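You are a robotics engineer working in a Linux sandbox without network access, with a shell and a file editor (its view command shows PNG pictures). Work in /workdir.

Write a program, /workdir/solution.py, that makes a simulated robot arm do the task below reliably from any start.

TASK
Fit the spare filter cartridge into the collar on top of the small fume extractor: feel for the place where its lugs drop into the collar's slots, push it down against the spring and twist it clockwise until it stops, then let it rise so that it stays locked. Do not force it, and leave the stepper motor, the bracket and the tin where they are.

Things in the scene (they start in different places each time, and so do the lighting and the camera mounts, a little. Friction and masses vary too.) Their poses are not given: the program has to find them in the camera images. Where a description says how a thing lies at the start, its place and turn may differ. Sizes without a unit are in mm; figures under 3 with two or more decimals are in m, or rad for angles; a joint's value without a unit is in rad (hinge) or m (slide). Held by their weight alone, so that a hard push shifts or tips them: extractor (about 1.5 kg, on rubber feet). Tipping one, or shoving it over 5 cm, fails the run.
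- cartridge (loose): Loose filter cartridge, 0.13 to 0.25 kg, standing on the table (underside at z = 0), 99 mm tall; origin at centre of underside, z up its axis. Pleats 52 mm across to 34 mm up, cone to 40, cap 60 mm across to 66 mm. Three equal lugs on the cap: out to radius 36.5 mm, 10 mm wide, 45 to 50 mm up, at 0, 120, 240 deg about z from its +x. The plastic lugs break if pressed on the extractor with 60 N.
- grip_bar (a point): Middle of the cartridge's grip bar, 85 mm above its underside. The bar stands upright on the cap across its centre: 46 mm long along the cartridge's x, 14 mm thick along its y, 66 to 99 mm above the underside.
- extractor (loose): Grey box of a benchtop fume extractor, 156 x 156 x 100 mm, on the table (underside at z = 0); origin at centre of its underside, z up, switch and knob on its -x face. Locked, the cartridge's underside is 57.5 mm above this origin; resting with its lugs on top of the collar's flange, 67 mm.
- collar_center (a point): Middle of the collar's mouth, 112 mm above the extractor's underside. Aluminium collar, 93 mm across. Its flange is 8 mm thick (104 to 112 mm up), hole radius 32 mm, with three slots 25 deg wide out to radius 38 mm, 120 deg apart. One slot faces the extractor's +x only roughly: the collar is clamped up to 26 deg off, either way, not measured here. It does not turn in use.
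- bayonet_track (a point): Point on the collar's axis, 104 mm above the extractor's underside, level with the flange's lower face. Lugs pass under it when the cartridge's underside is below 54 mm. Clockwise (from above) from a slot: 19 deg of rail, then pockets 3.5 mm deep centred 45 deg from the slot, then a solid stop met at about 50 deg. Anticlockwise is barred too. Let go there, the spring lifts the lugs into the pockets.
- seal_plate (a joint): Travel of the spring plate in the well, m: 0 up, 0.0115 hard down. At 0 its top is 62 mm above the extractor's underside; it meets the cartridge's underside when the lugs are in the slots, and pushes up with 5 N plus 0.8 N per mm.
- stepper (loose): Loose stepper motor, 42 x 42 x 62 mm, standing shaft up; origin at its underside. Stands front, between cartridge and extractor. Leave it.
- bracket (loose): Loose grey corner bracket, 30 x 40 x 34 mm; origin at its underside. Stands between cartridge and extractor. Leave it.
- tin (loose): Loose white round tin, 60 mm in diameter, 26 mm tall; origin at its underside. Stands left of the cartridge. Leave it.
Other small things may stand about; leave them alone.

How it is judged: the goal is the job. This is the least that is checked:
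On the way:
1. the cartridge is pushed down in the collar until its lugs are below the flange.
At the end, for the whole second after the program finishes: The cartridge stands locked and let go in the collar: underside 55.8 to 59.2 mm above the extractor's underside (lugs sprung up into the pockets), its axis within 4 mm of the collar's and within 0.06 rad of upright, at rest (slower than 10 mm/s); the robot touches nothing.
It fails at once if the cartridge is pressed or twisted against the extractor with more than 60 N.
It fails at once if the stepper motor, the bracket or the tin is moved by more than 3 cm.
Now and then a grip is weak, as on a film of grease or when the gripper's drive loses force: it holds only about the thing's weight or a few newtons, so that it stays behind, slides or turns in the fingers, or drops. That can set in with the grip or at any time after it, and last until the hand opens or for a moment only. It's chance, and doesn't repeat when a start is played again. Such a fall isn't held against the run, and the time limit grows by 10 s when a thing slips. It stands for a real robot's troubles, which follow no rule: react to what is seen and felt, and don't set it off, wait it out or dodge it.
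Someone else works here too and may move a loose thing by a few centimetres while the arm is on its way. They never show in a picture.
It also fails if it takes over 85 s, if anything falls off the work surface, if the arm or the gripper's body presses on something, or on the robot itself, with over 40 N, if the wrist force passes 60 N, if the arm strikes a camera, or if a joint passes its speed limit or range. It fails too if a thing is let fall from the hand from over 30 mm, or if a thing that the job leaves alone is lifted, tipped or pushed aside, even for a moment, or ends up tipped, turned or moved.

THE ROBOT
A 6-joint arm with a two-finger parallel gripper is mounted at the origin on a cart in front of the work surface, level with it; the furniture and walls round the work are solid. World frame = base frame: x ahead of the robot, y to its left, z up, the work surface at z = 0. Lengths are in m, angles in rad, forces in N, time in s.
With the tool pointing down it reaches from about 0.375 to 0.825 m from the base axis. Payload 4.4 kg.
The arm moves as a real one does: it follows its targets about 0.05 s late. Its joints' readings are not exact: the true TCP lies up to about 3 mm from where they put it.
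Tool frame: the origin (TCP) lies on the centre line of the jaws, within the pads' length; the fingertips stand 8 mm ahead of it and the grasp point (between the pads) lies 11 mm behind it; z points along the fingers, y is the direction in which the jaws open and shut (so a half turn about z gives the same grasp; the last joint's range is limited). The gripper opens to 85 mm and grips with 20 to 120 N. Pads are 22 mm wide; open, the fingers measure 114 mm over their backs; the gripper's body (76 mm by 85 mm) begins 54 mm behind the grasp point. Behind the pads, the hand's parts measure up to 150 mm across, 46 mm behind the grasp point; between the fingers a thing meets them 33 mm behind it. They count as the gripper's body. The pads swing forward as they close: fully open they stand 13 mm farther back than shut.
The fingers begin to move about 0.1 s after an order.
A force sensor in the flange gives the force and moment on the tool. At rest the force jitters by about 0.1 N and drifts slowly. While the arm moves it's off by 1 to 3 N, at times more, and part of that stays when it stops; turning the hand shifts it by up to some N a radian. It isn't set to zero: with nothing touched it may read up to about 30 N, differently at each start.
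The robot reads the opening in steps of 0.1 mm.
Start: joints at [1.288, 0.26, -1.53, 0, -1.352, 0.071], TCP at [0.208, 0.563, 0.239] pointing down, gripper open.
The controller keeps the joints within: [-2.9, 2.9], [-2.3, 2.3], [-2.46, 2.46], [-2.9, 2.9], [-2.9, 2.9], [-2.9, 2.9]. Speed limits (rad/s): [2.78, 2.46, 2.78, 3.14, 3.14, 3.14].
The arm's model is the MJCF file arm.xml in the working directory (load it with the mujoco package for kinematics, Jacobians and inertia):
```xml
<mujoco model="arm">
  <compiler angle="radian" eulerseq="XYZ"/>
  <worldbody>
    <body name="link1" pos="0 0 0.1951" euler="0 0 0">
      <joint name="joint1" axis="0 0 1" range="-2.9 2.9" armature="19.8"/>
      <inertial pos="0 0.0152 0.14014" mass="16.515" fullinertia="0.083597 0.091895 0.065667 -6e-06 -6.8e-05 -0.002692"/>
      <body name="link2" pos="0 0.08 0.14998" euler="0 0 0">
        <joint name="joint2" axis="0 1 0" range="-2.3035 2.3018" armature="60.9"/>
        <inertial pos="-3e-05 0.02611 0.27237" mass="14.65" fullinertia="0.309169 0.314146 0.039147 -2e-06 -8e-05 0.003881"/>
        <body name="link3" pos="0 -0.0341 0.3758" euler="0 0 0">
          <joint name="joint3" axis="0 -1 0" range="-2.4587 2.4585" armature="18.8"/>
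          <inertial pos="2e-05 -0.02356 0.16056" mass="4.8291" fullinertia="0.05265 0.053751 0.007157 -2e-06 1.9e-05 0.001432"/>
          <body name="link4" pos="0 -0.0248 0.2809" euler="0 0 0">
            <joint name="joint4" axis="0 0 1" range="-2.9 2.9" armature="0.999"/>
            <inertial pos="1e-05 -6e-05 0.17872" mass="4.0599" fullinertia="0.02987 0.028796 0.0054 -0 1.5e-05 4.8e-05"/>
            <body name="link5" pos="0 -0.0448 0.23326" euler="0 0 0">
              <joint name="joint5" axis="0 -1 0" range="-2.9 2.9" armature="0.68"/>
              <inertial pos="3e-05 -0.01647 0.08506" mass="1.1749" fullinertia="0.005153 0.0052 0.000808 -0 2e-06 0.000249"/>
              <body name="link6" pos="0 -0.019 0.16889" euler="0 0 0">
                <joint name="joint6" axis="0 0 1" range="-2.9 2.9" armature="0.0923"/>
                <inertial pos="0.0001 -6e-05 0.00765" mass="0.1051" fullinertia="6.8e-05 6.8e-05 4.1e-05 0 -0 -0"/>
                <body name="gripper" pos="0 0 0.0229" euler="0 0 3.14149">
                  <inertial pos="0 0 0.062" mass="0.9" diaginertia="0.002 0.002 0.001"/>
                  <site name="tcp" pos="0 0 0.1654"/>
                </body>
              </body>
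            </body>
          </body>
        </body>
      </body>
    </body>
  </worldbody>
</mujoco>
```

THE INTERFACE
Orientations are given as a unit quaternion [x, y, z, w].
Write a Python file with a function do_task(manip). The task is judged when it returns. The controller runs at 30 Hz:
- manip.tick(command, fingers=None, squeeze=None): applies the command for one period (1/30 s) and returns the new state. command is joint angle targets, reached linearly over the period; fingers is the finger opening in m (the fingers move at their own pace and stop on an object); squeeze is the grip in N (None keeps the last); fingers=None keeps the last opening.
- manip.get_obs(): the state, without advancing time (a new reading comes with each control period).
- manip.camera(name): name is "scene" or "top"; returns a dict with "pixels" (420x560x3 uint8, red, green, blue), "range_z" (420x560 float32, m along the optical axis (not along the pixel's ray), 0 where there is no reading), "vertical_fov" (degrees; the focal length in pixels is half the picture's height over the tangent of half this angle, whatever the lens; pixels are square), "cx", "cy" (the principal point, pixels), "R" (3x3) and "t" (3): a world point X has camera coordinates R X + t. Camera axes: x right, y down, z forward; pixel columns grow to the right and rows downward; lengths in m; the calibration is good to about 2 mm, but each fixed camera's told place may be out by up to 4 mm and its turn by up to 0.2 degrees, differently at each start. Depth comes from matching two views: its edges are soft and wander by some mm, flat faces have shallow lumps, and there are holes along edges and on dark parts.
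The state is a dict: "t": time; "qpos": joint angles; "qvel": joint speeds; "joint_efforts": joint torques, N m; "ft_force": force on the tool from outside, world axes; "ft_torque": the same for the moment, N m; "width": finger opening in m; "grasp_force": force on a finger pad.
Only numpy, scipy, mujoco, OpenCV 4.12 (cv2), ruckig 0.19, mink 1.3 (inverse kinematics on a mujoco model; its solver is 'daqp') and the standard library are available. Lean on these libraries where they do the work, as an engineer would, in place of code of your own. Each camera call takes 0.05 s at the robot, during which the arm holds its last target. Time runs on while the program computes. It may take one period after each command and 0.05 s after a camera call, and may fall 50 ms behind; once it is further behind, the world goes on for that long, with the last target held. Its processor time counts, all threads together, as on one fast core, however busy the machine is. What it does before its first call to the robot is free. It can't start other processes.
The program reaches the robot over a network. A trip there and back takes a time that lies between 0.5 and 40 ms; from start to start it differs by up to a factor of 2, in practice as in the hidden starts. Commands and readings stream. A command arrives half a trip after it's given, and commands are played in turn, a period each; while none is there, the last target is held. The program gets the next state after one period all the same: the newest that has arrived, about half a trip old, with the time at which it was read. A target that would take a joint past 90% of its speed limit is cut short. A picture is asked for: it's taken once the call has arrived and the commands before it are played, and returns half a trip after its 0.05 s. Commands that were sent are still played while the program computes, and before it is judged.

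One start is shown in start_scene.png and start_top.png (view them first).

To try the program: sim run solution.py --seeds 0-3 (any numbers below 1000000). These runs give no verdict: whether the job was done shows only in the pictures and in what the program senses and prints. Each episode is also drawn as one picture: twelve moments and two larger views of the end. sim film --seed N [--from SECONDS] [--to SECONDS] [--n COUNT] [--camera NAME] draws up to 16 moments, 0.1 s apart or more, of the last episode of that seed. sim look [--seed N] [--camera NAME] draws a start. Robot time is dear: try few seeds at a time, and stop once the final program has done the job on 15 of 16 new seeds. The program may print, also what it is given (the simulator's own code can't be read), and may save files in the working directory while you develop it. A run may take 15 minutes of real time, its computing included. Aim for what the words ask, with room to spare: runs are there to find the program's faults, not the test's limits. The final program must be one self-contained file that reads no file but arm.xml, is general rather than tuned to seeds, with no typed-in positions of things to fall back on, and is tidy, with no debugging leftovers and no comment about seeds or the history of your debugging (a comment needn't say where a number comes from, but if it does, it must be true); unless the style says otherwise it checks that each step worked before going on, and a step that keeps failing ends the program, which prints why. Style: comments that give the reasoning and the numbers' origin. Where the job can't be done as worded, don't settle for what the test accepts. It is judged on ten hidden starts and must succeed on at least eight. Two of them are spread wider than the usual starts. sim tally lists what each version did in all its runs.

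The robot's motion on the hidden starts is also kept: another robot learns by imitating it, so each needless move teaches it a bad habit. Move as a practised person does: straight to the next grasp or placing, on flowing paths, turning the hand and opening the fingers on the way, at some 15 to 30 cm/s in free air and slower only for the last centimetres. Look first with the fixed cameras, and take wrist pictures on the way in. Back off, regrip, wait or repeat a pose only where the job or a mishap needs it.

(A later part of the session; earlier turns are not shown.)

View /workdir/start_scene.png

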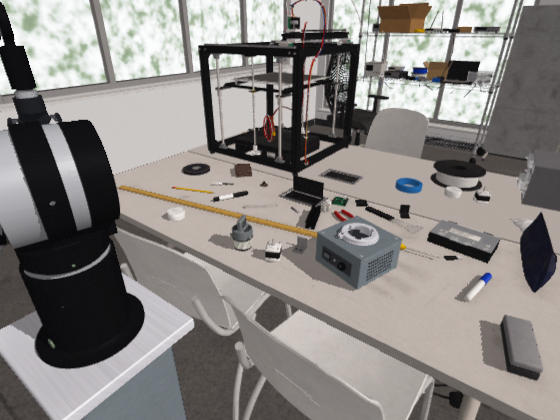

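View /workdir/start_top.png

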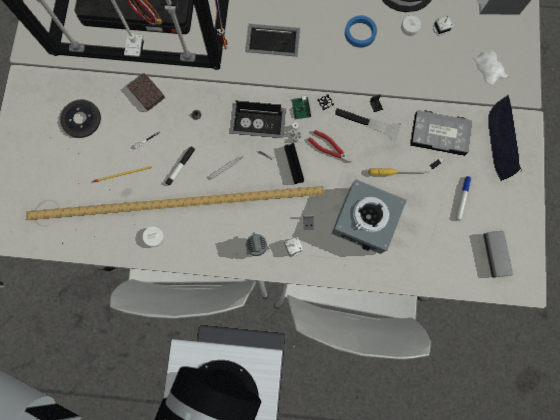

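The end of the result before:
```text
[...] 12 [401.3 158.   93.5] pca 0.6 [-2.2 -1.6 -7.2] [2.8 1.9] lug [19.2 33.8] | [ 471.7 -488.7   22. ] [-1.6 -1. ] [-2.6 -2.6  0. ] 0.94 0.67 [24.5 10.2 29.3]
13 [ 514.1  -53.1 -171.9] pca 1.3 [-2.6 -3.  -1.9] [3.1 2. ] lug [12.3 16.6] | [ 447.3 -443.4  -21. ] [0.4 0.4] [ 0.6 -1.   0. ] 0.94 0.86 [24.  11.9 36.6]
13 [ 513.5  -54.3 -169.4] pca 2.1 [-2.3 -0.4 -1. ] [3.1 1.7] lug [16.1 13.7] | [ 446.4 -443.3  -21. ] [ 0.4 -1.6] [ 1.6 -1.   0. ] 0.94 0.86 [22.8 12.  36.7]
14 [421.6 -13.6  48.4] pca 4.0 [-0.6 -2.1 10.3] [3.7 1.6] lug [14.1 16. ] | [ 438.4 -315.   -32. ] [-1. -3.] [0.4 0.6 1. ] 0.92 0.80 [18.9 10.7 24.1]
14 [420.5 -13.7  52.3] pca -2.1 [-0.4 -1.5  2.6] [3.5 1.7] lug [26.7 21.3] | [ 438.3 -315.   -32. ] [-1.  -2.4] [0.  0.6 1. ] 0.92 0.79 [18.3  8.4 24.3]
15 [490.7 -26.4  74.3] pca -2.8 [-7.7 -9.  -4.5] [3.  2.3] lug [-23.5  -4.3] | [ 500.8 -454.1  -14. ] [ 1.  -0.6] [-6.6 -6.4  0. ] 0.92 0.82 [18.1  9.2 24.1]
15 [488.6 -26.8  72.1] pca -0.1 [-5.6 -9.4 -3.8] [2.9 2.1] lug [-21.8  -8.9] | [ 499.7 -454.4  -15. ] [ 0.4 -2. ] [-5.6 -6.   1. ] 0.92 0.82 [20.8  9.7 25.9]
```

```bash
cd /workdir; sed '/^if __name__/,$d' dev/per.py > dev/base.py; cat >> dev/base.py <<'E'
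import mujoco,mink,ruckig,pickle,os
DT=1/30
class Log:
    def __init__(s,m): s.m=m;s.rows=[];s.shots=[];s.tag=''
    def get_obs(s): return s.m.get_obs()
    def camera(s,n):
        c=s.m.camera(n);s.shots.append((n,s.tag,s.m.get_obs(),c));return c
    def tick(s,q,fingers=None,squeeze=None):
        o=s.m.tick(q,fingers=fingers,squeeze=squeeze);s.rows.append((s.tag,np.array(q),fingers,o));return o
    def save(s):
        k='%d'%(abs(s.shots[0][3]['t'][0])*1e6);pickle.dump((s.rows,s.shots),open(f'/workdir/dev/log{k}.pkl','wb'));print('log',k)
class Arm:
    def __init__(s,manip):
        s.model=mujoco.MjModel.from_xml_path('arm.xml');s.data=mujoco.MjData(s.model)
        s.conf=mink.Configuration(s.model);s.task=mink.FrameTask('tcp','site',1.,1.);s.lim=[mink.ConfigurationLimit(s.model)]
        s.m=manip;s.obs=manip.get_obs();s.conf.update(s.obs['qpos']);s.goal=s.pose()
    def pose(s):
        s.data.qpos[:]=s.obs['qpos'];mujoco.mj_kinematics(s.model,s.data);R=s.data.site_xmat[0]
        return np.r_[s.data.site_xpos[0],np.arctan2(R[3],R[0])]
    def step(s,g,**k):
        s.goal=np.array(g)
        s.task.set_target(mink.SE3.from_rotation_and_translation(mink.SO3.from_matrix(rz(g[3])@np.diag([1.,-1,-1])),s.goal[:3]))
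        for _ in range(2): s.conf.integrate_inplace(mink.solve_ik(s.conf,[s.task],1.,'daqp',1e-8,limits=s.lim),1.)
        s.obs=s.m.tick(s.conf.q,**k)
    def move(s,g,T,**k):
        a=s.goal.copy();n=int(T*30)
        for i in range(1,n+1):
            u=i/n;s.step(a+(g-a)*u**3*(10-15*u+6*u*u),**k)
    def hold(s,n,**k):
        F=[]
        for i in range(n): s.step(s.goal,**k);F.append(np.r_[s.obs['ft_force'],s.obs['ft_torque']])
        return np.mean(F[-4:],0)
E
cp dev/base.py dev/e0.py; cat >> dev/e0.py <<'E'
def do_task(m):
    L=Log(m)
    try: run(L)
    finally: L.save()
def run(L):
    np.set_printoptions(precision=4,suppress=True)
    A=Arm(L);T=Camera(L.camera('top'));S=Camera(L.camera('scene'))
    B=blobs(T,.05)
    ca=[p for p in B if 200<len(p)<700 and np.percentile(p[:,2],95)>.085][0]; ex=max(B,key=len)
    q=fit_cart(T,ca[:,:2].mean(0))[0]
    if lugs(T,q)[0]<0:q[2]+=np.pi
    ex=ex[ex[:,2]>.088]; rect=cv2.minAreaRect(ex[:,:2].astype('f4'))
    ct,st=fit_collar(T,np.array(rect[0]));cs,ss=fit_collar(S,ct[:2]);d=(cs-ct)[:2]/2
    q[:2]+=d;ct[:2]+=d
    print(A.goal,q,ct,d)
    y0=A.goal[3]-1.288
    g=y0+wrap(q[2]-y0,np.pi)
    L.tag='app';A.move(np.r_[q[:2],.15,g],3,fingers=.05,squeeze=60);A.hold(3);L.camera('scene');L.camera('top')
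    L.tag='down';A.move(np.r_[q[:2],.079,g],1);A.hold(5);L.tag='close';A.hold(25,fingers=0)
    L.tag='lift';A.move(np.r_[q[:2],.235,g],1.2);A.hold(8)
    y=g+wrap(ct[2]-q[2],120*DEG)
    L.tag='carry';A.move(np.r_[ct[:2],.235,y],2.5);A.hold(5);L.camera('scene');L.camera('top')
    L.tag='low';A.move(np.r_[ct[:2],.2,y],.7);F0=A.hold(8);L.camera('scene')
    L.tag='ins'
    def F(): return np.r_[A.obs['ft_force'],A.obs['ft_torque']]-F0
    def comply(g):
        f=F()[:2];n=np.linalg.norm(f)
        if n>2: g[:2]+=f/n*min(n-2,8)*.0008*DT
        return g
    while F()[2]<17 and A.goal[2]>.12:
        A.step(comply(A.goal-[0,0,(.025 if A.goal[2]>.162 else .006)*DT,0]))
    L.tag='back'
    for i in range(10): A.step(comply(A.goal+[0,0,.00017,0]))
    if A.goal[2]>.138: return
    L.tag='twist'
    while abs(F()[5])<.7 and A.goal[3]>y-62*DEG: A.step(comply(A.goal-[0,0,0,15*DEG*DT]))
    print('twist',(A.goal[3]-y)/DEG)
    L.tag='untw'
    for i in range(10): A.step(comply(A.goal+[0,0,0,.5*DEG]))
    L.tag='rise'
    z=A.goal[2]
    while F()[2]>-3 and A.goal[2]<z+.009: A.step(comply(A.goal+[0,0,.006*DT,0]))
    L.tag='open';A.hold(20,fingers=.04);A.move(A.goal+[0,0,.08,0],1);L.camera('scene')
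E
cat > dev/plot.py <<'E'
import sys,pickle,numpy as np,mujoco,cv2
M=mujoco.MjModel.from_xml_path('/workdir/arm.xml');D=mujoco.MjData(M)
def fk(q):
    D.qpos[:]=q;mujoco.mj_kinematics(M,D);R=D.site_xmat[0];return np.r_[D.site_xpos[0]*1000,np.degrees(np.arctan2(R[3],R[0]))]
def load(k): return pickle.load(open(f'/workdir/dev/log{k}.pkl','rb'))
if __name__=='__main__':
  rows,sh=load(sys.argv[1]);st=int(sys.argv[2]);t0=float(sys.argv[3]);t1=float(sys.argv[4])
  F0=None
  for i,(tag,q,f,o) in enumerate(rows):
    if not t0<=o['t']<=t1: continue
    F=np.r_[o['ft_force'],o['ft_torque']]
    if F0 is None:F0=F
    if i%st==0:
        p=fk(o['qpos']);e=fk(q)-p;F=F-F0
        print('%5.2f %-6s'%(o['t'],tag[:6]),'%.1f %.1f %.1f %.1f'%tuple(p),'| %.1f %.1f %.1f %.1f'%tuple(e),'| %5.1f %5.1f %5.1f'%tuple(F[:3]),'| %5.2f %5.2f %5.2f'%tuple(F[3:]),'| %.1f %.0f'%(o['width']*1000,o['grasp_force']))
E
sim run dev/e0.py --seeds 0-1; ls pics
```

```text
seed 0: ran (11.8 s, 0.05 s of it while the program computed)
  peaks (forces smoothed over 0.04 s; joint_speed as a share of its limit): {'wrist_N': 60.01, 'joint_speed': 0.53}
  printed:
    [0.2078 0.5625 0.2387 1.217 ] [ 0.4954  0.1647 -3.1171] [ 0.503  -0.5148 -0.0524] [-0.0002 -0.0017]
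    log 94041
seed 1: ran (16.01 s)
  peaks (forces smoothed over 0.04 s; joint_speed as a share of its limit): {'wrist_N': 16.86, 'joint_speed': 0.29}
  printed:
    [0.2078 0.5625 0.2387 1.217 ] [0.4824 0.0351 4.1584] [ 0.5042 -0.4697  0.1396] [ 0.0002 -0.0018]
    log 105043
seed 0 drawn, picture: /workdir/pics/film_18_0.png
seed 1 drawn, picture: /workdir/pics/film_18_1.png
2 run
film_18_0.png
film_18_1.png
```

```bash
cd /workdir; python dev/plot.py 94041 3 3 11; python dev/plot.py 94041 1 10.9 12;echo;  python dev/plot.py 105043 2 10.9 17
```

View /workdir/pics/film_18_0.png

```text
 3.01 app    493.5 165.9 149.4 1.7 | 1.4 -0.5 0.8 -0.1 |   0.0   0.0   0.0 |  0.00  0.00  0.00 | 50.0 0
 3.11 app    494.5 164.9 149.4 1.5 | 0.8 -0.1 0.6 -0.1 |   1.2   1.0  -0.0 |  0.00  0.02  0.00 | 50.0 0
 3.21 app    494.9 164.8 149.6 1.4 | 0.5 -0.1 0.4 -0.0 |   0.6   0.3  -0.4 | -0.00  0.01  0.01 | 50.0 0
 3.44 down   495.1 164.9 149.8 1.4 | 0.3 -0.2 0.1 -0.0 |   0.6   0.5  -0.1 | -0.01  0.02 -0.00 | 50.0 0
 3.54 down   495.1 165.0 149.9 1.4 | 0.2 -0.2 -1.2 -0.0 |   0.5   0.4  -0.1 |  0.00  0.03  0.02 | 50.0 0
 3.64 down   497.0 165.7 149.6 1.4 | -1.6 -1.0 -5.8 -0.0 |  -0.0  -0.1  -0.6 | -0.02  0.04  0.03 | 50.0 0
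 3.74 down   500.2 167.1 147.1 1.4 | -4.9 -2.4 -12.0 -0.0 |   0.2   0.1   0.6 |  0.01  0.03  0.02 | 50.0 0
 3.84 down   501.8 167.8 138.2 1.4 | -6.5 -3.1 -14.9 -0.0 |   1.3   0.6   1.5 | -0.01  0.03  0.03 | 50.0 0
 3.94 down   498.9 166.6 122.0 1.4 | -3.5 -1.8 -11.9 -0.0 |  -0.1   1.1  -0.9 | -0.01  0.03  0.00 | 50.0 0
 4.04 down   495.3 164.7 104.3 1.4 | 0.1 0.0 -6.8 0.0 |   0.2   0.3   0.6 | -0.01  0.04  0.00 | 50.0 0
 4.14 down   493.7 163.7 90.3 1.4 | 1.7 1.0 -2.6 0.0 |   0.3  -1.0  -0.8 | -0.02  0.03  0.02 | 50.0 0
 4.24 down   493.7 163.7 81.4 1.4 | 1.7 1.0 0.2 0.0 |   0.7  -0.2   0.2 | -0.01  0.01  0.01 | 50.0 0
 4.34 down   494.2 164.0 77.5 1.4 | 1.1 0.8 1.7 0.0 |   0.1   0.1  -0.9 |  0.00  0.03  0.01 | 50.0 0
 4.44 down   494.8 164.2 77.2 1.4 | 0.6 0.5 1.8 0.0 |   0.4   0.3  -0.2 | -0.02  0.03  0.03 | 50.0 0
 4.54 down   494.8 164.2 77.2 1.4 | 0.6 0.5 1.8 0.0 |   0.1   0.3  -0.3 | -0.01  0.03  0.01 | 50.0 0
 4.64 close  494.8 164.2 77.2 1.4 | 0.6 0.5 1.8 0.0 |   0.4   0.1  -0.3 | -0.01  0.04  0.02 | 50.0 0
 4.74 close  495.0 164.3 77.7 1.4 | 0.4 0.4 1.3 0.0 |   0.2   0.1  -0.3 | -0.02  0.03  0.01 | 44.1 0
 4.84 close  495.4 164.5 78.5 1.4 | -0.0 0.3 0.5 0.0 |   0.3   0.4  -0.2 | -0.02  0.03  0.02 | 29.2 0
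 4.94 close  495.7 164.6 79.1 1.4 | -0.3 0.1 -0.1 0.0 |   1.0   1.0  -0.2 |  0.06 -0.03  0.00 | 14.2 0
 5.04 close  495.8 164.6 79.4 1.4 | -0.4 0.1 -0.4 0.0 |  -0.1   0.1  -1.8 | -0.02  0.03  0.01 | 13.0 60
 5.14 close  495.8 164.6 79.4 1.4 | -0.4 0.1 -0.4 0.0 |  -0.1   0.4  -1.9 |  0.00  0.03  0.03 | 13.0 60
 5.24 close  495.8 164.6 79.4 1.4 | -0.4 0.1 -0.4 0.0 |   0.0   0.3  -1.7 | -0.02  0.02  0.01 | 13.0 60
 5.34 close  495.8 164.6 79.4 1.4 | -0.4 0.1 -0.4 0.0 |   0.2   0.2  -1.6 | -0.00  0.03  0.02 | 13.4 39
 5.44 lift   495.8 164.6 79.4 1.4 | -0.4 0.1 -0.4 0.0 |  -0.1   0.4  -1.5 | -0.02  0.02  0.01 | 13.4 39
 5.54 lift   495.8 164.6 79.4 1.4 | -0.4 0.1 1.4 0.0 |   0.2   0.1  -2.0 |  0.00  0.01  0.00 | 13.4 39
 5.64 lift   496.2 164.8 80.5 1.4 | -0.8 -0.1 6.9 0.0 |   0.9   0.8  -2.1 |  0.04 -0.09  0.02 | 13.4 39
 5.74 lift   491.9 163.0 85.7 1.4 | 3.4 1.7 14.3 0.0 |   1.1  -0.1  -1.2 |  0.02  0.00  0.01 | 13.4 39
 5.84 lift   488.6 161.6 98.3 1.4 | 6.8 3.2 20.1 0.0 |   0.8  -0.6  -3.3 | -0.03  0.02  0.01 | 13.4 39
 5.94 lift   489.5 161.9 119.7 1.4 | 5.9 2.8 21.1 0.0 |   1.7   0.4  -1.5 | -0.01 -0.00  0.02 | 13.4 39
 6.04 lift   491.1 162.6 145.5 1.4 | 4.3 2.1 19.6 0.0 |   1.4  -0.0  -1.0 | -0.01 -0.01  0.01 | 13.4 39
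 6.14 lift   492.2 163.1 171.6 1.4 | 3.2 1.6 16.8 0.0 |  -0.4   0.7  -0.8 | -0.00 -0.00  0.01 | 13.4 39
 6.24 lift   493.1 163.5 195.6 1.4 | 2.3 1.3 12.8 0.0 |  -0.7   0.1  -0.8 | -0.01  0.02  0.02 | 13.4 39
 6.34 lift   493.9 163.8 215.0 1.4 | 1.5 0.9 8.1 0.0 |  -0.1   0.0  -0.5 | -0.02  0.02  0.02 | 13.4 39
 6.44 lift   494.5 164.1 228.2 1.4 | 0.9 0.7 3.4 0.0 |  -0.1   0.5  -1.3 | -0.01  0.03  0.01 | 13.4 39
 6.54 lift   495.3 164.4 234.8 1.4 | 0.0 0.3 -0.0 0.0 |  -0.1  -0.2  -1.2 | -0.01  0.03  0.03 | 13.4 39
 6.64 lift   495.6 164.6 236.5 1.4 | -0.3 0.2 -1.5 0.0 |   0.5   0.4  -1.1 | -0.01  0.03  0.02 | 13.4 39
 6.74 lift   495.5 164.5 236.5 1.4 | -0.1 0.2 -1.5 0.0 |   0.3   0.7  -1.5 | -0.01  0.02  0.02 | 13.4 39
 6.84 lift   495.4 164.5 236.2 1.4 | 0.0 0.3 -1.2 0.0 |   0.3   0.6  -1.4 | -0.01  0.03  0.00 | 13.4 39
 6.94 carry  495.2 164.4 235.3 1.4 | 0.2 0.2 -0.3 0.0 |   0.3   0.7  -1.3 | -0.01  0.02  0.01 | 13.4 39
 7.04 carry  495.0 164.3 234.6 1.4 | 0.4 -1.4 0.4 0.2 |   0.3   0.5  -1.5 | -0.01  0.02  0.02 | 13.4 39
 7.14 carry  495.2 163.6 234.6 1.8 | 0.3 -5.9 0.4 0.1 |   0.0   1.5  -0.5 |  0.05  0.03  0.01 | 13.4 39
 7.24 carry  496.9 158.3 234.8 2.5 | -1.4 -10.6 0.2 0.3 |   1.0   2.0  -2.2 |  0.07 -0.01  0.02 | 13.4 39
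 7.34 carry  498.5 146.4 235.0 3.5 | -2.8 -14.4 -0.0 0.6 |   1.9   0.9  -1.1 |  0.06  0.00  0.01 | 13.4 39
 7.44 carry  498.5 128.3 234.8 5.0 | -2.5 -18.2 0.2 0.9 |  -0.4   3.1  -2.0 |  0.07 -0.01  0.01 | 13.4 39
 7.54 carry  498.4 104.1 235.1 7.0 | -2.1 -22.2 -0.1 1.2 |   0.6   3.1  -2.0 |  0.08  0.02  0.01 | 13.4 39
 7.64 carry  498.7 73.7 235.9 9.5 | -2.0 -25.9 -0.9 1.4 |  -0.3   1.6  -1.9 |  0.10 -0.01  0.00 | 13.4 39
 7.74 carry  499.1 37.5 236.6 12.5 | -2.0 -29.1 -1.6 1.7 |  -0.7   3.5  -1.0 |  0.10 -0.01  0.01 | 13.4 39
 7.84 carry  499.5 -4.0 237.2 15.9 | -1.9 -31.5 -2.2 1.9 |   1.3   3.5  -0.1 |  0.11 -0.08  0.01 | 13.4 39
 7.94 carry  497.1 -49.7 236.4 19.5 | 1.1 -33.2 -1.4 2.1 |  -1.5   3.9   0.2 |  0.08  0.01  0.01 | 13.4 39
 8.04 carry  495.2 -98.2 236.3 23.4 | 3.5 -34.5 -1.3 2.3 |  -1.5   3.9  -2.4 |  0.12 -0.00 -0.00 | 13.4 39
 8.14 carry  496.2 -148.7 237.4 27.5 | 3.1 -34.8 -2.4 2.4 |  -2.9   3.0  -1.3 |  0.13 -0.01  0.00 | 13.4 39
 8.24 carry  497.0 -200.0 237.7 31.6 | 2.8 -34.1 -2.7 2.5 |  -1.0   4.6  -0.4 |  0.12  0.00  0.00 | 13.4 39
 8.34 carry  497.3 -250.5 236.7 35.6 | 3.1 -32.8 -1.7 2.5 |  -2.5   3.0   0.7 |  0.12 -0.02 -0.00 | 13.4 39
 8.44 carry  497.6 -298.9 235.6 39.5 | 3.3 -30.8 -0.6 2.4 |  -3.6   3.5  -1.5 |  0.15 -0.01 -0.00 | 13.4 39
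 8.54 carry  498.1 -344.1 234.6 43.1 | 3.3 -28.0 0.4 2.2 |  -2.4   4.9  -2.0 |  0.16 -0.02 -0.01 | 13.4 39
 8.64 carry  498.8 -385.2 233.8 46.4 | 3.0 -24.7 1.2 2.0 |  -3.0   2.2  -2.0 |  0.17 -0.01  0.00 | 13.4 39
 8.74 carry  499.6 -421.3 233.2 49.3 | 2.6 -20.8 1.8 1.7 |  -1.7   5.2  -0.8 |  0.15 -0.01  0.00 | 13.4 39
 8.84 carry  500.3 -451.6 232.5 51.8 | 2.2 -16.6 2.5 1.4 |  -4.3   5.5  -2.3 |  0.14  0.00 -0.01 | 13.4 39
 8.94 carry  501.0 -475.7 232.0 53.7 | 1.7 -12.3 3.0 1.1 |  -5.3   4.5  -1.8 |  0.15  0.01 -0.00 | 13.4 39
 9.04 carry  501.6 -493.6 231.6 55.1 | 1.2 -8.2 3.4 0.8 |  -4.5   4.9  -0.6 |  0.16 -0.02 -0.01 | 13.4 39
 9.14 carry  502.1 -505.4 231.5 56.1 | 0.9 -4.6 3.5 0.5 |  -3.5   5.6  -0.9 |  0.19 -0.01  0.00 | 13.4 39
 9.24 carry  502.5 -511.8 232.1 56.7 | 0.5 -2.0 2.9 0.2 |  -4.2   5.9  -1.7 |  0.19  0.01 -0.01 | 13.4 39
 9.34 carry  502.9 -514.1 233.7 56.9 | 0.1 -0.7 1.3 0.1 |  -3.6   6.2  -0.9 |  0.22 -0.01  0.00 | 13.4 39
 9.44 carry  502.9 -514.2 234.0 57.0 | 0.1 -0.6 1.0 -0.0 |  -4.1   6.4  -1.2 |  0.24  0.01  0.01 | 13.4 39
 9.54 carry  502.9 -514.2 234.0 57.0 | 0.1 -0.6 1.0 -0.0 |  -3.9   6.3  -1.7 |  0.23 -0.01 -0.01 | 13.4 39
 9.78 low    502.9 -514.2 234.0 57.0 | 0.1 -0.6 0.2 -0.0 |  -4.0   6.2  -1.7 |  0.23  0.01 -0.01 | 13.4 39
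 9.88 low    502.9 -514.2 234.0 57.0 | 0.1 -0.6 -4.0 -0.0 |  -3.9   6.1  -1.8 |  0.22  0.00  0.00 | 13.4 39
 9.98 low    504.4 -515.5 233.4 57.0 | -1.4 0.7 -11.3 -0.0 |  -4.9   6.5  -1.4 |  0.22  0.02  0.01 | 13.4 39
10.08 low    505.8 -516.8 227.7 57.0 | -2.8 2.0 -14.8 -0.0 |  -3.6   6.7  -0.6 |  0.23  0.00  0.00 | 13.4 39
10.18 low    504.3 -515.4 216.3 57.0 | -1.3 0.6 -11.2 -0.0 |  -4.3   6.9  -1.5 |  0.23  0.03 -0.01 | 13.4 39
10.28 low    502.6 -513.9 204.9 57.0 | 0.4 -0.9 -4.0 -0.0 |  -4.6   5.6  -2.0 |  0.24  0.02 -0.01 | 13.4 39
10.38 low    502.1 -513.5 198.5 57.0 | 0.9 -1.2 1.5 -0.0 |  -4.5   6.2  -2.1 |  0.25  0.01 -0.02 | 13.4 39
10.48 low    501.7 -513.9 197.1 57.0 | 1.3 -0.9 2.9 0.0 |  -3.9   6.4  -1.6 |  0.24  0.00 -0.03 | 13.4 39
10.58 low    501.7 -514.1 197.1 57.0 | 1.3 -0.7 2.9 0.0 |  -4.1   6.3  -1.4 |  0.24  0.01 -0.01 | 13.4 39
10.75 ins    501.7 -514.1 197.1 57.0 | 1.3 -0.7 2.0 0.0 |  -4.5   6.5  -1.3 |  0.25  0.01 -0.00 | 13.4 39
10.85 ins    502.5 -514.9 197.1 57.0 | 0.4 0.1 -0.4 0.0 |  -4.4   6.0  -1.4 |  0.26  0.02 -0.01 | 13.4 39
10.95 ins    503.7 -515.9 197.1 57.0 | -0.7 1.2 -2.9 0.0 |  -3.9   6.1  -1.6 |  0.25  0.01 -0.01 | 13.4 39
10.92 ins    503.3 -515.6 197.1 57.0 | -0.3 0.8 -2.1 0.0 |   0.0   0.0   0.0 |  0.00  0.00  0.00 | 13.4 39
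10.95 ins    503.7 -515.9 197.1 57.0 | -0.7 1.2 -2.9 0.0 |  -0.1  -0.0  -0.2 |  0.00  0.01 -0.00 | 13.4 39
10.98 ins    504.1 -516.3 197.1 57.0 | -1.1 1.5 -3.8 0.0 |   0.0  -0.1   0.1 | -0.02  0.00  0.02 | 13.4 39
11.02 ins    504.3 -516.5 196.8 57.0 | -1.3 1.7 -4.3 0.0 |  -0.0  -0.2   0.1 | -0.01 -0.00 -0.00 | 13.4 39
11.05 ins    504.4 -516.5 196.3 57.0 | -1.4 1.8 -4.7 0.0 |   0.3   0.0   0.1 | -0.02  0.01  0.02 | 13.4 39
11.08 ins    504.3 -516.4 195.6 57.0 | -1.3 1.7 -4.8 0.0 |  -0.4  -0.5  -0.6 | -0.00  0.01  0.00 | 13.4 39
11.12 ins    504.1 -516.3 194.8 57.0 | -1.1 1.5 -4.8 0.0 |  -0.9  -0.7  -0.3 | -0.02 -0.00 -0.00 | 13.4 39
11.15 ins    503.9 -516.1 193.9 57.0 | -0.9 1.3 -4.7 0.0 |  -0.9  -0.1  -0.5 | -0.01  0.01  0.02 | 13.4 39
11.18 ins    503.7 -515.9 193.0 57.0 | -0.7 1.1 -4.7 0.0 |  -0.8   0.1  -0.7 | -0.01  0.02  0.02 | 13.4 39
11.22 ins    503.5 -515.7 192.1 57.0 | -0.5 0.9 -4.6 0.0 |  -1.1   0.4  -1.0 | -0.00  0.02  0.02 | 13.4 39
11.25 ins    503.3 -515.6 191.1 57.0 | -0.3 0.8 -4.5 0.0 |  -0.5   0.0   0.3 | -0.00  0.01  0.01 | 13.4 39
11.28 ins    503.3 -515.5 190.2 57.0 | -0.3 0.7 -4.4 0.0 |  -0.2   0.8   5.5 |  0.12 -0.14  0.02 | 13.4 39
11.32 ins    503.3 -515.5 189.2 57.0 | -0.3 0.7 -4.2 0.0 |  -0.3   0.3   5.3 |  0.08 -0.15  0.03 | 13.4 39
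11.35 ins    503.3 -515.5 188.5 57.0 | -0.3 0.8 -4.3 0.0 |   0.3   7.3  33.4 |  1.00 -0.21  0.03 | 13.0 66
11.38 back   503.4 -515.6 188.1 57.0 | -0.4 0.9 -3.7 0.0 |   0.2  11.7  53.2 |  1.61 -0.15  0.00 | 13.0 69
11.42 back   503.4 -515.6 187.9 57.0 | -0.4 1.2 -3.4 0.0 |   0.1  12.3  56.4 |  1.73 -0.06 -0.01 | 13.0 70
11.45 back   503.4 -515.6 187.9 57.0 | -0.4 1.4 -3.2 0.0 |  -0.2  12.1  53.6 |  1.63 -0.01 -0.02 | 13.0 70
11.48 back   503.4 -515.6 187.9 57.0 | -0.4 1.6 -3.0 0.0 |  -0.1  12.1  53.2 |  1.62  0.02 -0.02 | 13.0 70
11.52 back   503.4 -515.6 187.9 57.0 | -0.4 1.8 -2.9 0.0 |  -0.1  12.1  53.4 |  1.62 -0.00 -0.00 | 13.0 70
11.55 back   503.4 -515.6 187.9 57.0 | -0.4 2.1 -2.7 0.0 |   0.1  12.2  53.4 |  1.61  0.02 -0.01 | 13.0 70
11.58 back   503.4 -515.6 187.9 57.0 | -0.4 2.3 -2.5 0.0 |  -0.0  11.9  53.2 |  1.62  0.00 -0.00 | 13.0 70
11.62 back   503.4 -515.6 187.9 57.0 | -0.4 2.5 -2.3 0.0 |  -0.2  12.0  53.1 |  1.63 -0.00  0.00 | 13.0 70
11.65 back   503.4 -515.6 187.9 57.0 | -0.4 2.7 -2.2 0.0 |  -0.1  12.2  53.3 |  1.64  0.00  0.01 | 13.0 70
11.68 back   503.4 -515.6 187.9 57.0 | -0.4 2.9 -2.0 0.0 |   0.0  12.2  53.4 |  1.62  0.02 -0.01 | 13.0 70

10.95 ins    505.0 -470.4 196.4 68.0 | -0.8 0.6 -2.2 -0.0 |  -0.1   0.1   0.3 |  0.02 -0.00 -0.01 | 13.0 64
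11.02 ins    505.8 -471.0 196.3 68.0 | -1.6 1.3 -3.8 -0.0 |  -0.2  -0.3   0.3 | -0.01 -0.03 -0.00 | 13.0 64
11.08 ins    505.9 -471.1 195.4 68.0 | -1.7 1.4 -4.5 -0.0 |  -0.8  -0.2   0.8 |  0.00  0.00 -0.01 | 13.0 64
11.15 ins    505.6 -470.8 193.8 68.0 | -1.4 1.1 -4.6 -0.0 |  -0.1  -0.4  -0.5 |  0.03  0.02 -0.01 | 13.0 64
11.22 ins    505.1 -470.4 192.1 68.0 | -0.9 0.7 -4.6 -0.0 |  -0.4  -0.2   0.3 |  0.03  0.01 -0.01 | 13.0 64
11.28 ins    504.9 -470.2 190.7 68.0 | -0.7 0.5 -4.8 -0.0 |  -0.3  -0.5  -0.0 |  0.02  0.01 -0.01 | 13.0 64
11.35 ins    504.9 -470.3 189.5 68.0 | -0.7 0.5 -5.4 -0.0 |  -0.0  -0.1  -0.0 |  0.01  0.02 -0.01 | 13.0 64
11.42 ins    505.0 -470.3 188.0 68.0 | -0.7 0.6 -5.5 -0.0 |   0.0  -0.3  -0.1 | -0.00  0.01 -0.00 | 13.0 64
11.48 ins    504.9 -470.3 185.8 68.0 | -0.7 0.6 -4.9 -0.0 |  -0.2  -0.6   0.1 |  0.02 -0.01 -0.02 | 13.0 64
11.55 ins    504.8 -470.1 183.0 68.0 | -0.5 0.4 -3.9 -0.0 |  -0.3  -0.6   0.6 |  0.02  0.00 -0.01 | 13.0 64
11.62 ins    504.5 -469.9 180.2 68.0 | -0.3 0.2 -2.7 -0.0 |  -1.2  -0.6  -0.4 |  0.00  0.02 -0.00 | 13.0 64
11.68 ins    504.3 -469.7 177.5 68.0 | -0.0 -0.0 -1.7 -0.0 |  -0.8  -1.2  -0.5 |  0.01  0.01  0.00 | 13.0 64
11.75 ins    504.1 -469.6 175.4 68.0 | 0.1 -0.1 -1.2 -0.0 |  -0.2  -0.4  -0.2 |  0.00  0.02 -0.01 | 13.0 64
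11.82 ins    504.1 -469.6 173.6 68.0 | 0.1 -0.1 -1.1 -0.0 |  -0.4  -0.4  -0.2 |  0.01  0.01 -0.02 | 13.0 64
11.88 ins    504.2 -469.7 172.2 68.0 | 0.0 -0.1 -1.4 -0.0 |  -0.6  -0.4   0.2 |  0.01  0.00 -0.02 | 13.0 64
11.95 ins    504.3 -469.7 170.9 68.0 | -0.0 -0.0 -1.7 -0.0 |  -0.2  -0.8   0.3 | -0.00  0.02 -0.02 | 13.0 64
12.02 ins    504.3 -469.8 169.5 68.0 | -0.1 0.1 -2.0 -0.0 |   0.5  -0.9  -0.1 |  0.02 -0.00 -0.02 | 13.0 64
12.08 ins    504.3 -469.8 167.9 68.0 | -0.1 0.1 -2.1 -0.0 |   0.1  -0.7  -0.4 | -0.00 -0.01 -0.00 | 13.0 64
12.15 ins    504.3 -469.8 166.2 68.0 | -0.1 0.1 -2.1 -0.0 |  -0.3  -0.4  -0.2 |  0.02 -0.01 -0.01 | 13.0 64
12.22 ins    504.3 -469.7 164.4 68.0 | -0.1 0.0 -1.9 -0.0 |   0.1  -0.2   0.5 |  0.00 -0.01 -0.01 | 13.0 64
12.28 ins    504.3 -469.7 162.6 68.0 | -0.0 -0.0 -1.1 -0.0 |  -0.4  -0.4   0.1 |  0.03 -0.02 -0.01 | 13.0 64
12.35 ins    504.1 -469.6 161.0 68.0 | 0.2 -0.2 0.1 -0.0 |   0.0  -0.8  -0.2 |  0.01  0.01 -0.03 | 13.0 64
12.42 ins    503.9 -469.4 160.1 68.0 | 0.4 -0.3 0.5 -0.0 |  -0.6  -0.8   0.3 |  0.03 -0.01 -0.02 | 13.0 64
12.48 ins    504.0 -469.5 160.0 68.0 | 0.2 -0.2 0.3 -0.0 |  -0.7  -0.5   0.4 |  0.01  0.00 -0.01 | 13.0 64
12.55 ins    504.2 -469.7 160.0 68.0 | 0.0 -0.1 -0.1 -0.0 |  -0.4  -0.4   0.6 |  0.03 -0.00 -0.01 | 13.0 64
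12.62 ins    504.4 -469.8 160.0 68.0 | -0.2 0.1 -0.5 -0.0 |  -0.3  -0.3   0.7 |  0.04 -0.01  0.00 | 13.0 64
12.68 ins    504.6 -470.0 160.0 68.0 | -0.3 0.2 -0.9 -0.0 |  -0.6  -0.3   0.6 |  0.02  0.00  0.01 | 13.0 64
12.75 ins    504.7 -470.1 159.9 68.0 | -0.5 0.4 -1.2 -0.0 |  -0.8  -0.5   0.7 |  0.02 -0.03 -0.01 | 13.0 64
12.82 ins    504.5 -469.9 159.4 68.0 | -0.3 0.2 -1.1 -0.0 |  -0.4  -0.2   0.3 |  0.01  0.01  0.00 | 13.0 64
12.88 ins    504.3 -469.7 158.8 68.0 | -0.0 -0.0 -0.9 -0.0 |  -0.3  -0.3   0.3 |  0.02  0.02  0.00 | 13.0 64
12.95 ins    504.1 -469.6 158.1 68.0 | 0.1 -0.1 -0.6 -0.0 |  -0.4  -0.1   0.7 |  0.00  0.01 -0.03 | 13.0 64
13.02 ins    504.1 -469.6 157.4 68.0 | 0.1 -0.1 -0.3 -0.0 |  -0.4  -0.9   0.3 |  0.02  0.01 -0.02 | 13.0 64
13.08 ins    504.1 -469.6 156.8 68.0 | 0.1 -0.1 -0.2 -0.0 |  -0.5  -0.2   0.2 |  0.03  0.01  0.01 | 13.0 64
13.15 ins    504.2 -469.6 156.3 68.0 | 0.1 -0.1 -0.1 -0.0 |  -0.5  -0.4   0.3 |  0.02 -0.02 -0.02 | 13.0 64
13.22 ins    504.2 -469.7 156.0 68.0 | 0.1 -0.1 -0.1 -0.0 |  -0.1  -0.8   0.6 |  0.02 -0.01  0.01 | 13.0 64
13.28 ins    504.2 -469.7 155.6 68.0 | 0.0 -0.1 -0.2 -0.0 |  -0.2  -0.1   0.3 |  0.02 -0.01 -0.00 | 13.0 64
13.35 ins    504.2 -469.7 155.4 68.0 | 0.0 -0.0 -0.3 -0.0 |  -0.1  -0.3   0.3 |  0.01 -0.01  0.00 | 13.0 64
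13.42 ins    504.2 -469.7 155.1 68.0 | -0.0 -0.0 -0.4 -0.0 |  -0.4  -0.5   0.3 |  0.02 -0.01 -0.02 | 13.0 64
13.48 ins    504.3 -469.7 154.8 68.0 | -0.0 0.0 -0.5 -0.0 |  -0.4  -0.6   0.4 |  0.01  0.00 -0.01 | 13.0 64
13.55 ins    504.3 -469.7 154.4 68.0 | -0.0 -0.0 -0.5 -0.0 |  -0.2  -0.2   0.4 |  0.03 -0.02 -0.01 | 13.0 64
13.62 ins    504.3 -469.7 154.0 68.0 | -0.0 -0.0 -0.5 -0.0 |  -0.4  -0.5   0.0 |  0.02 -0.01 -0.01 | 13.0 64
13.68 ins    504.3 -469.7 153.5 68.0 | -0.0 -0.0 -0.4 -0.0 |   0.0  -0.4   0.0 |  0.02 -0.01 -0.00 | 13.0 64
13.75 ins    504.2 -469.7 153.1 68.0 | -0.0 -0.0 -0.4 -0.0 |   0.1  -0.2   0.3 |  0.03 -0.05 -0.01 | 13.0 64
13.82 ins    504.3 -469.7 152.6 68.0 | -0.0 -0.0 -0.4 -0.0 |   1.0  -0.1   0.4 |  0.07 -0.20 -0.01 | 13.0 64
13.88 ins    504.3 -469.8 152.3 68.0 | -0.1 0.0 -0.4 -0.0 |   1.4   0.3   1.8 |  0.15 -0.31 -0.03 | 13.0 64
13.95 ins    504.4 -469.8 152.0 68.0 | -0.2 0.1 -0.6 -0.0 |   1.7   1.0   2.7 |  0.23 -0.43 -0.01 | 13.0 64
14.02 ins    504.5 -469.9 151.8 68.0 | -0.2 0.2 -0.7 -0.0 |   2.7   1.2   3.6 |  0.32 -0.56 -0.01 | 13.0 64
14.08 ins    504.6 -469.9 151.5 68.0 | -0.2 0.3 -0.8 -0.0 |   3.7   2.0   5.4 |  0.42 -0.73 -0.02 | 13.0 64
14.15 ins    504.6 -470.0 151.2 68.0 | -0.2 0.4 -0.9 -0.0 |   4.9   2.6   7.0 |  0.55 -0.96 -0.03 | 13.0 64
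14.22 ins    504.7 -470.0 150.9 68.0 | -0.1 0.6 -1.0 -0.0 |   5.6   3.6   9.1 |  0.78 -1.09 -0.04 | 13.0 65
14.28 ins    504.8 -470.1 150.7 68.0 | 0.1 0.8 -1.2 -0.0 |   5.6   5.0  15.1 |  0.99 -0.98 -0.06 | 13.0 66
14.35 ins    504.9 -470.1 150.5 68.0 | 0.3 1.1 -1.4 -0.0 |   5.2   5.5  17.3 |  1.15 -0.83 -0.09 | 13.0 66
14.42 back   504.9 -470.2 150.3 68.0 | 0.4 1.3 -0.9 -0.0 |   4.6   5.8  16.3 |  1.21 -0.77 -0.09 | 13.0 66
14.48 back   504.9 -470.2 150.3 68.0 | 0.6 1.6 -0.5 -0.0 |   4.8   5.8  16.1 |  1.14 -0.83 -0.09 | 13.0 66
14.55 back   504.9 -470.2 150.3 68.0 | 0.8 1.8 -0.2 0.0 |   5.0   5.4  16.1 |  1.08 -0.87 -0.07 | 13.0 66
14.62 back   504.9 -470.2 150.3 67.9 | 1.0 2.0 0.1 0.1 |   5.1   5.4  16.1 |  1.07 -0.86 -0.07 | 13.0 66
14.68 back   504.9 -470.2 150.3 67.9 | 1.2 2.3 0.5 0.1 |   5.2   5.2  16.1 |  1.02 -0.89 -0.06 | 13.0 66
```

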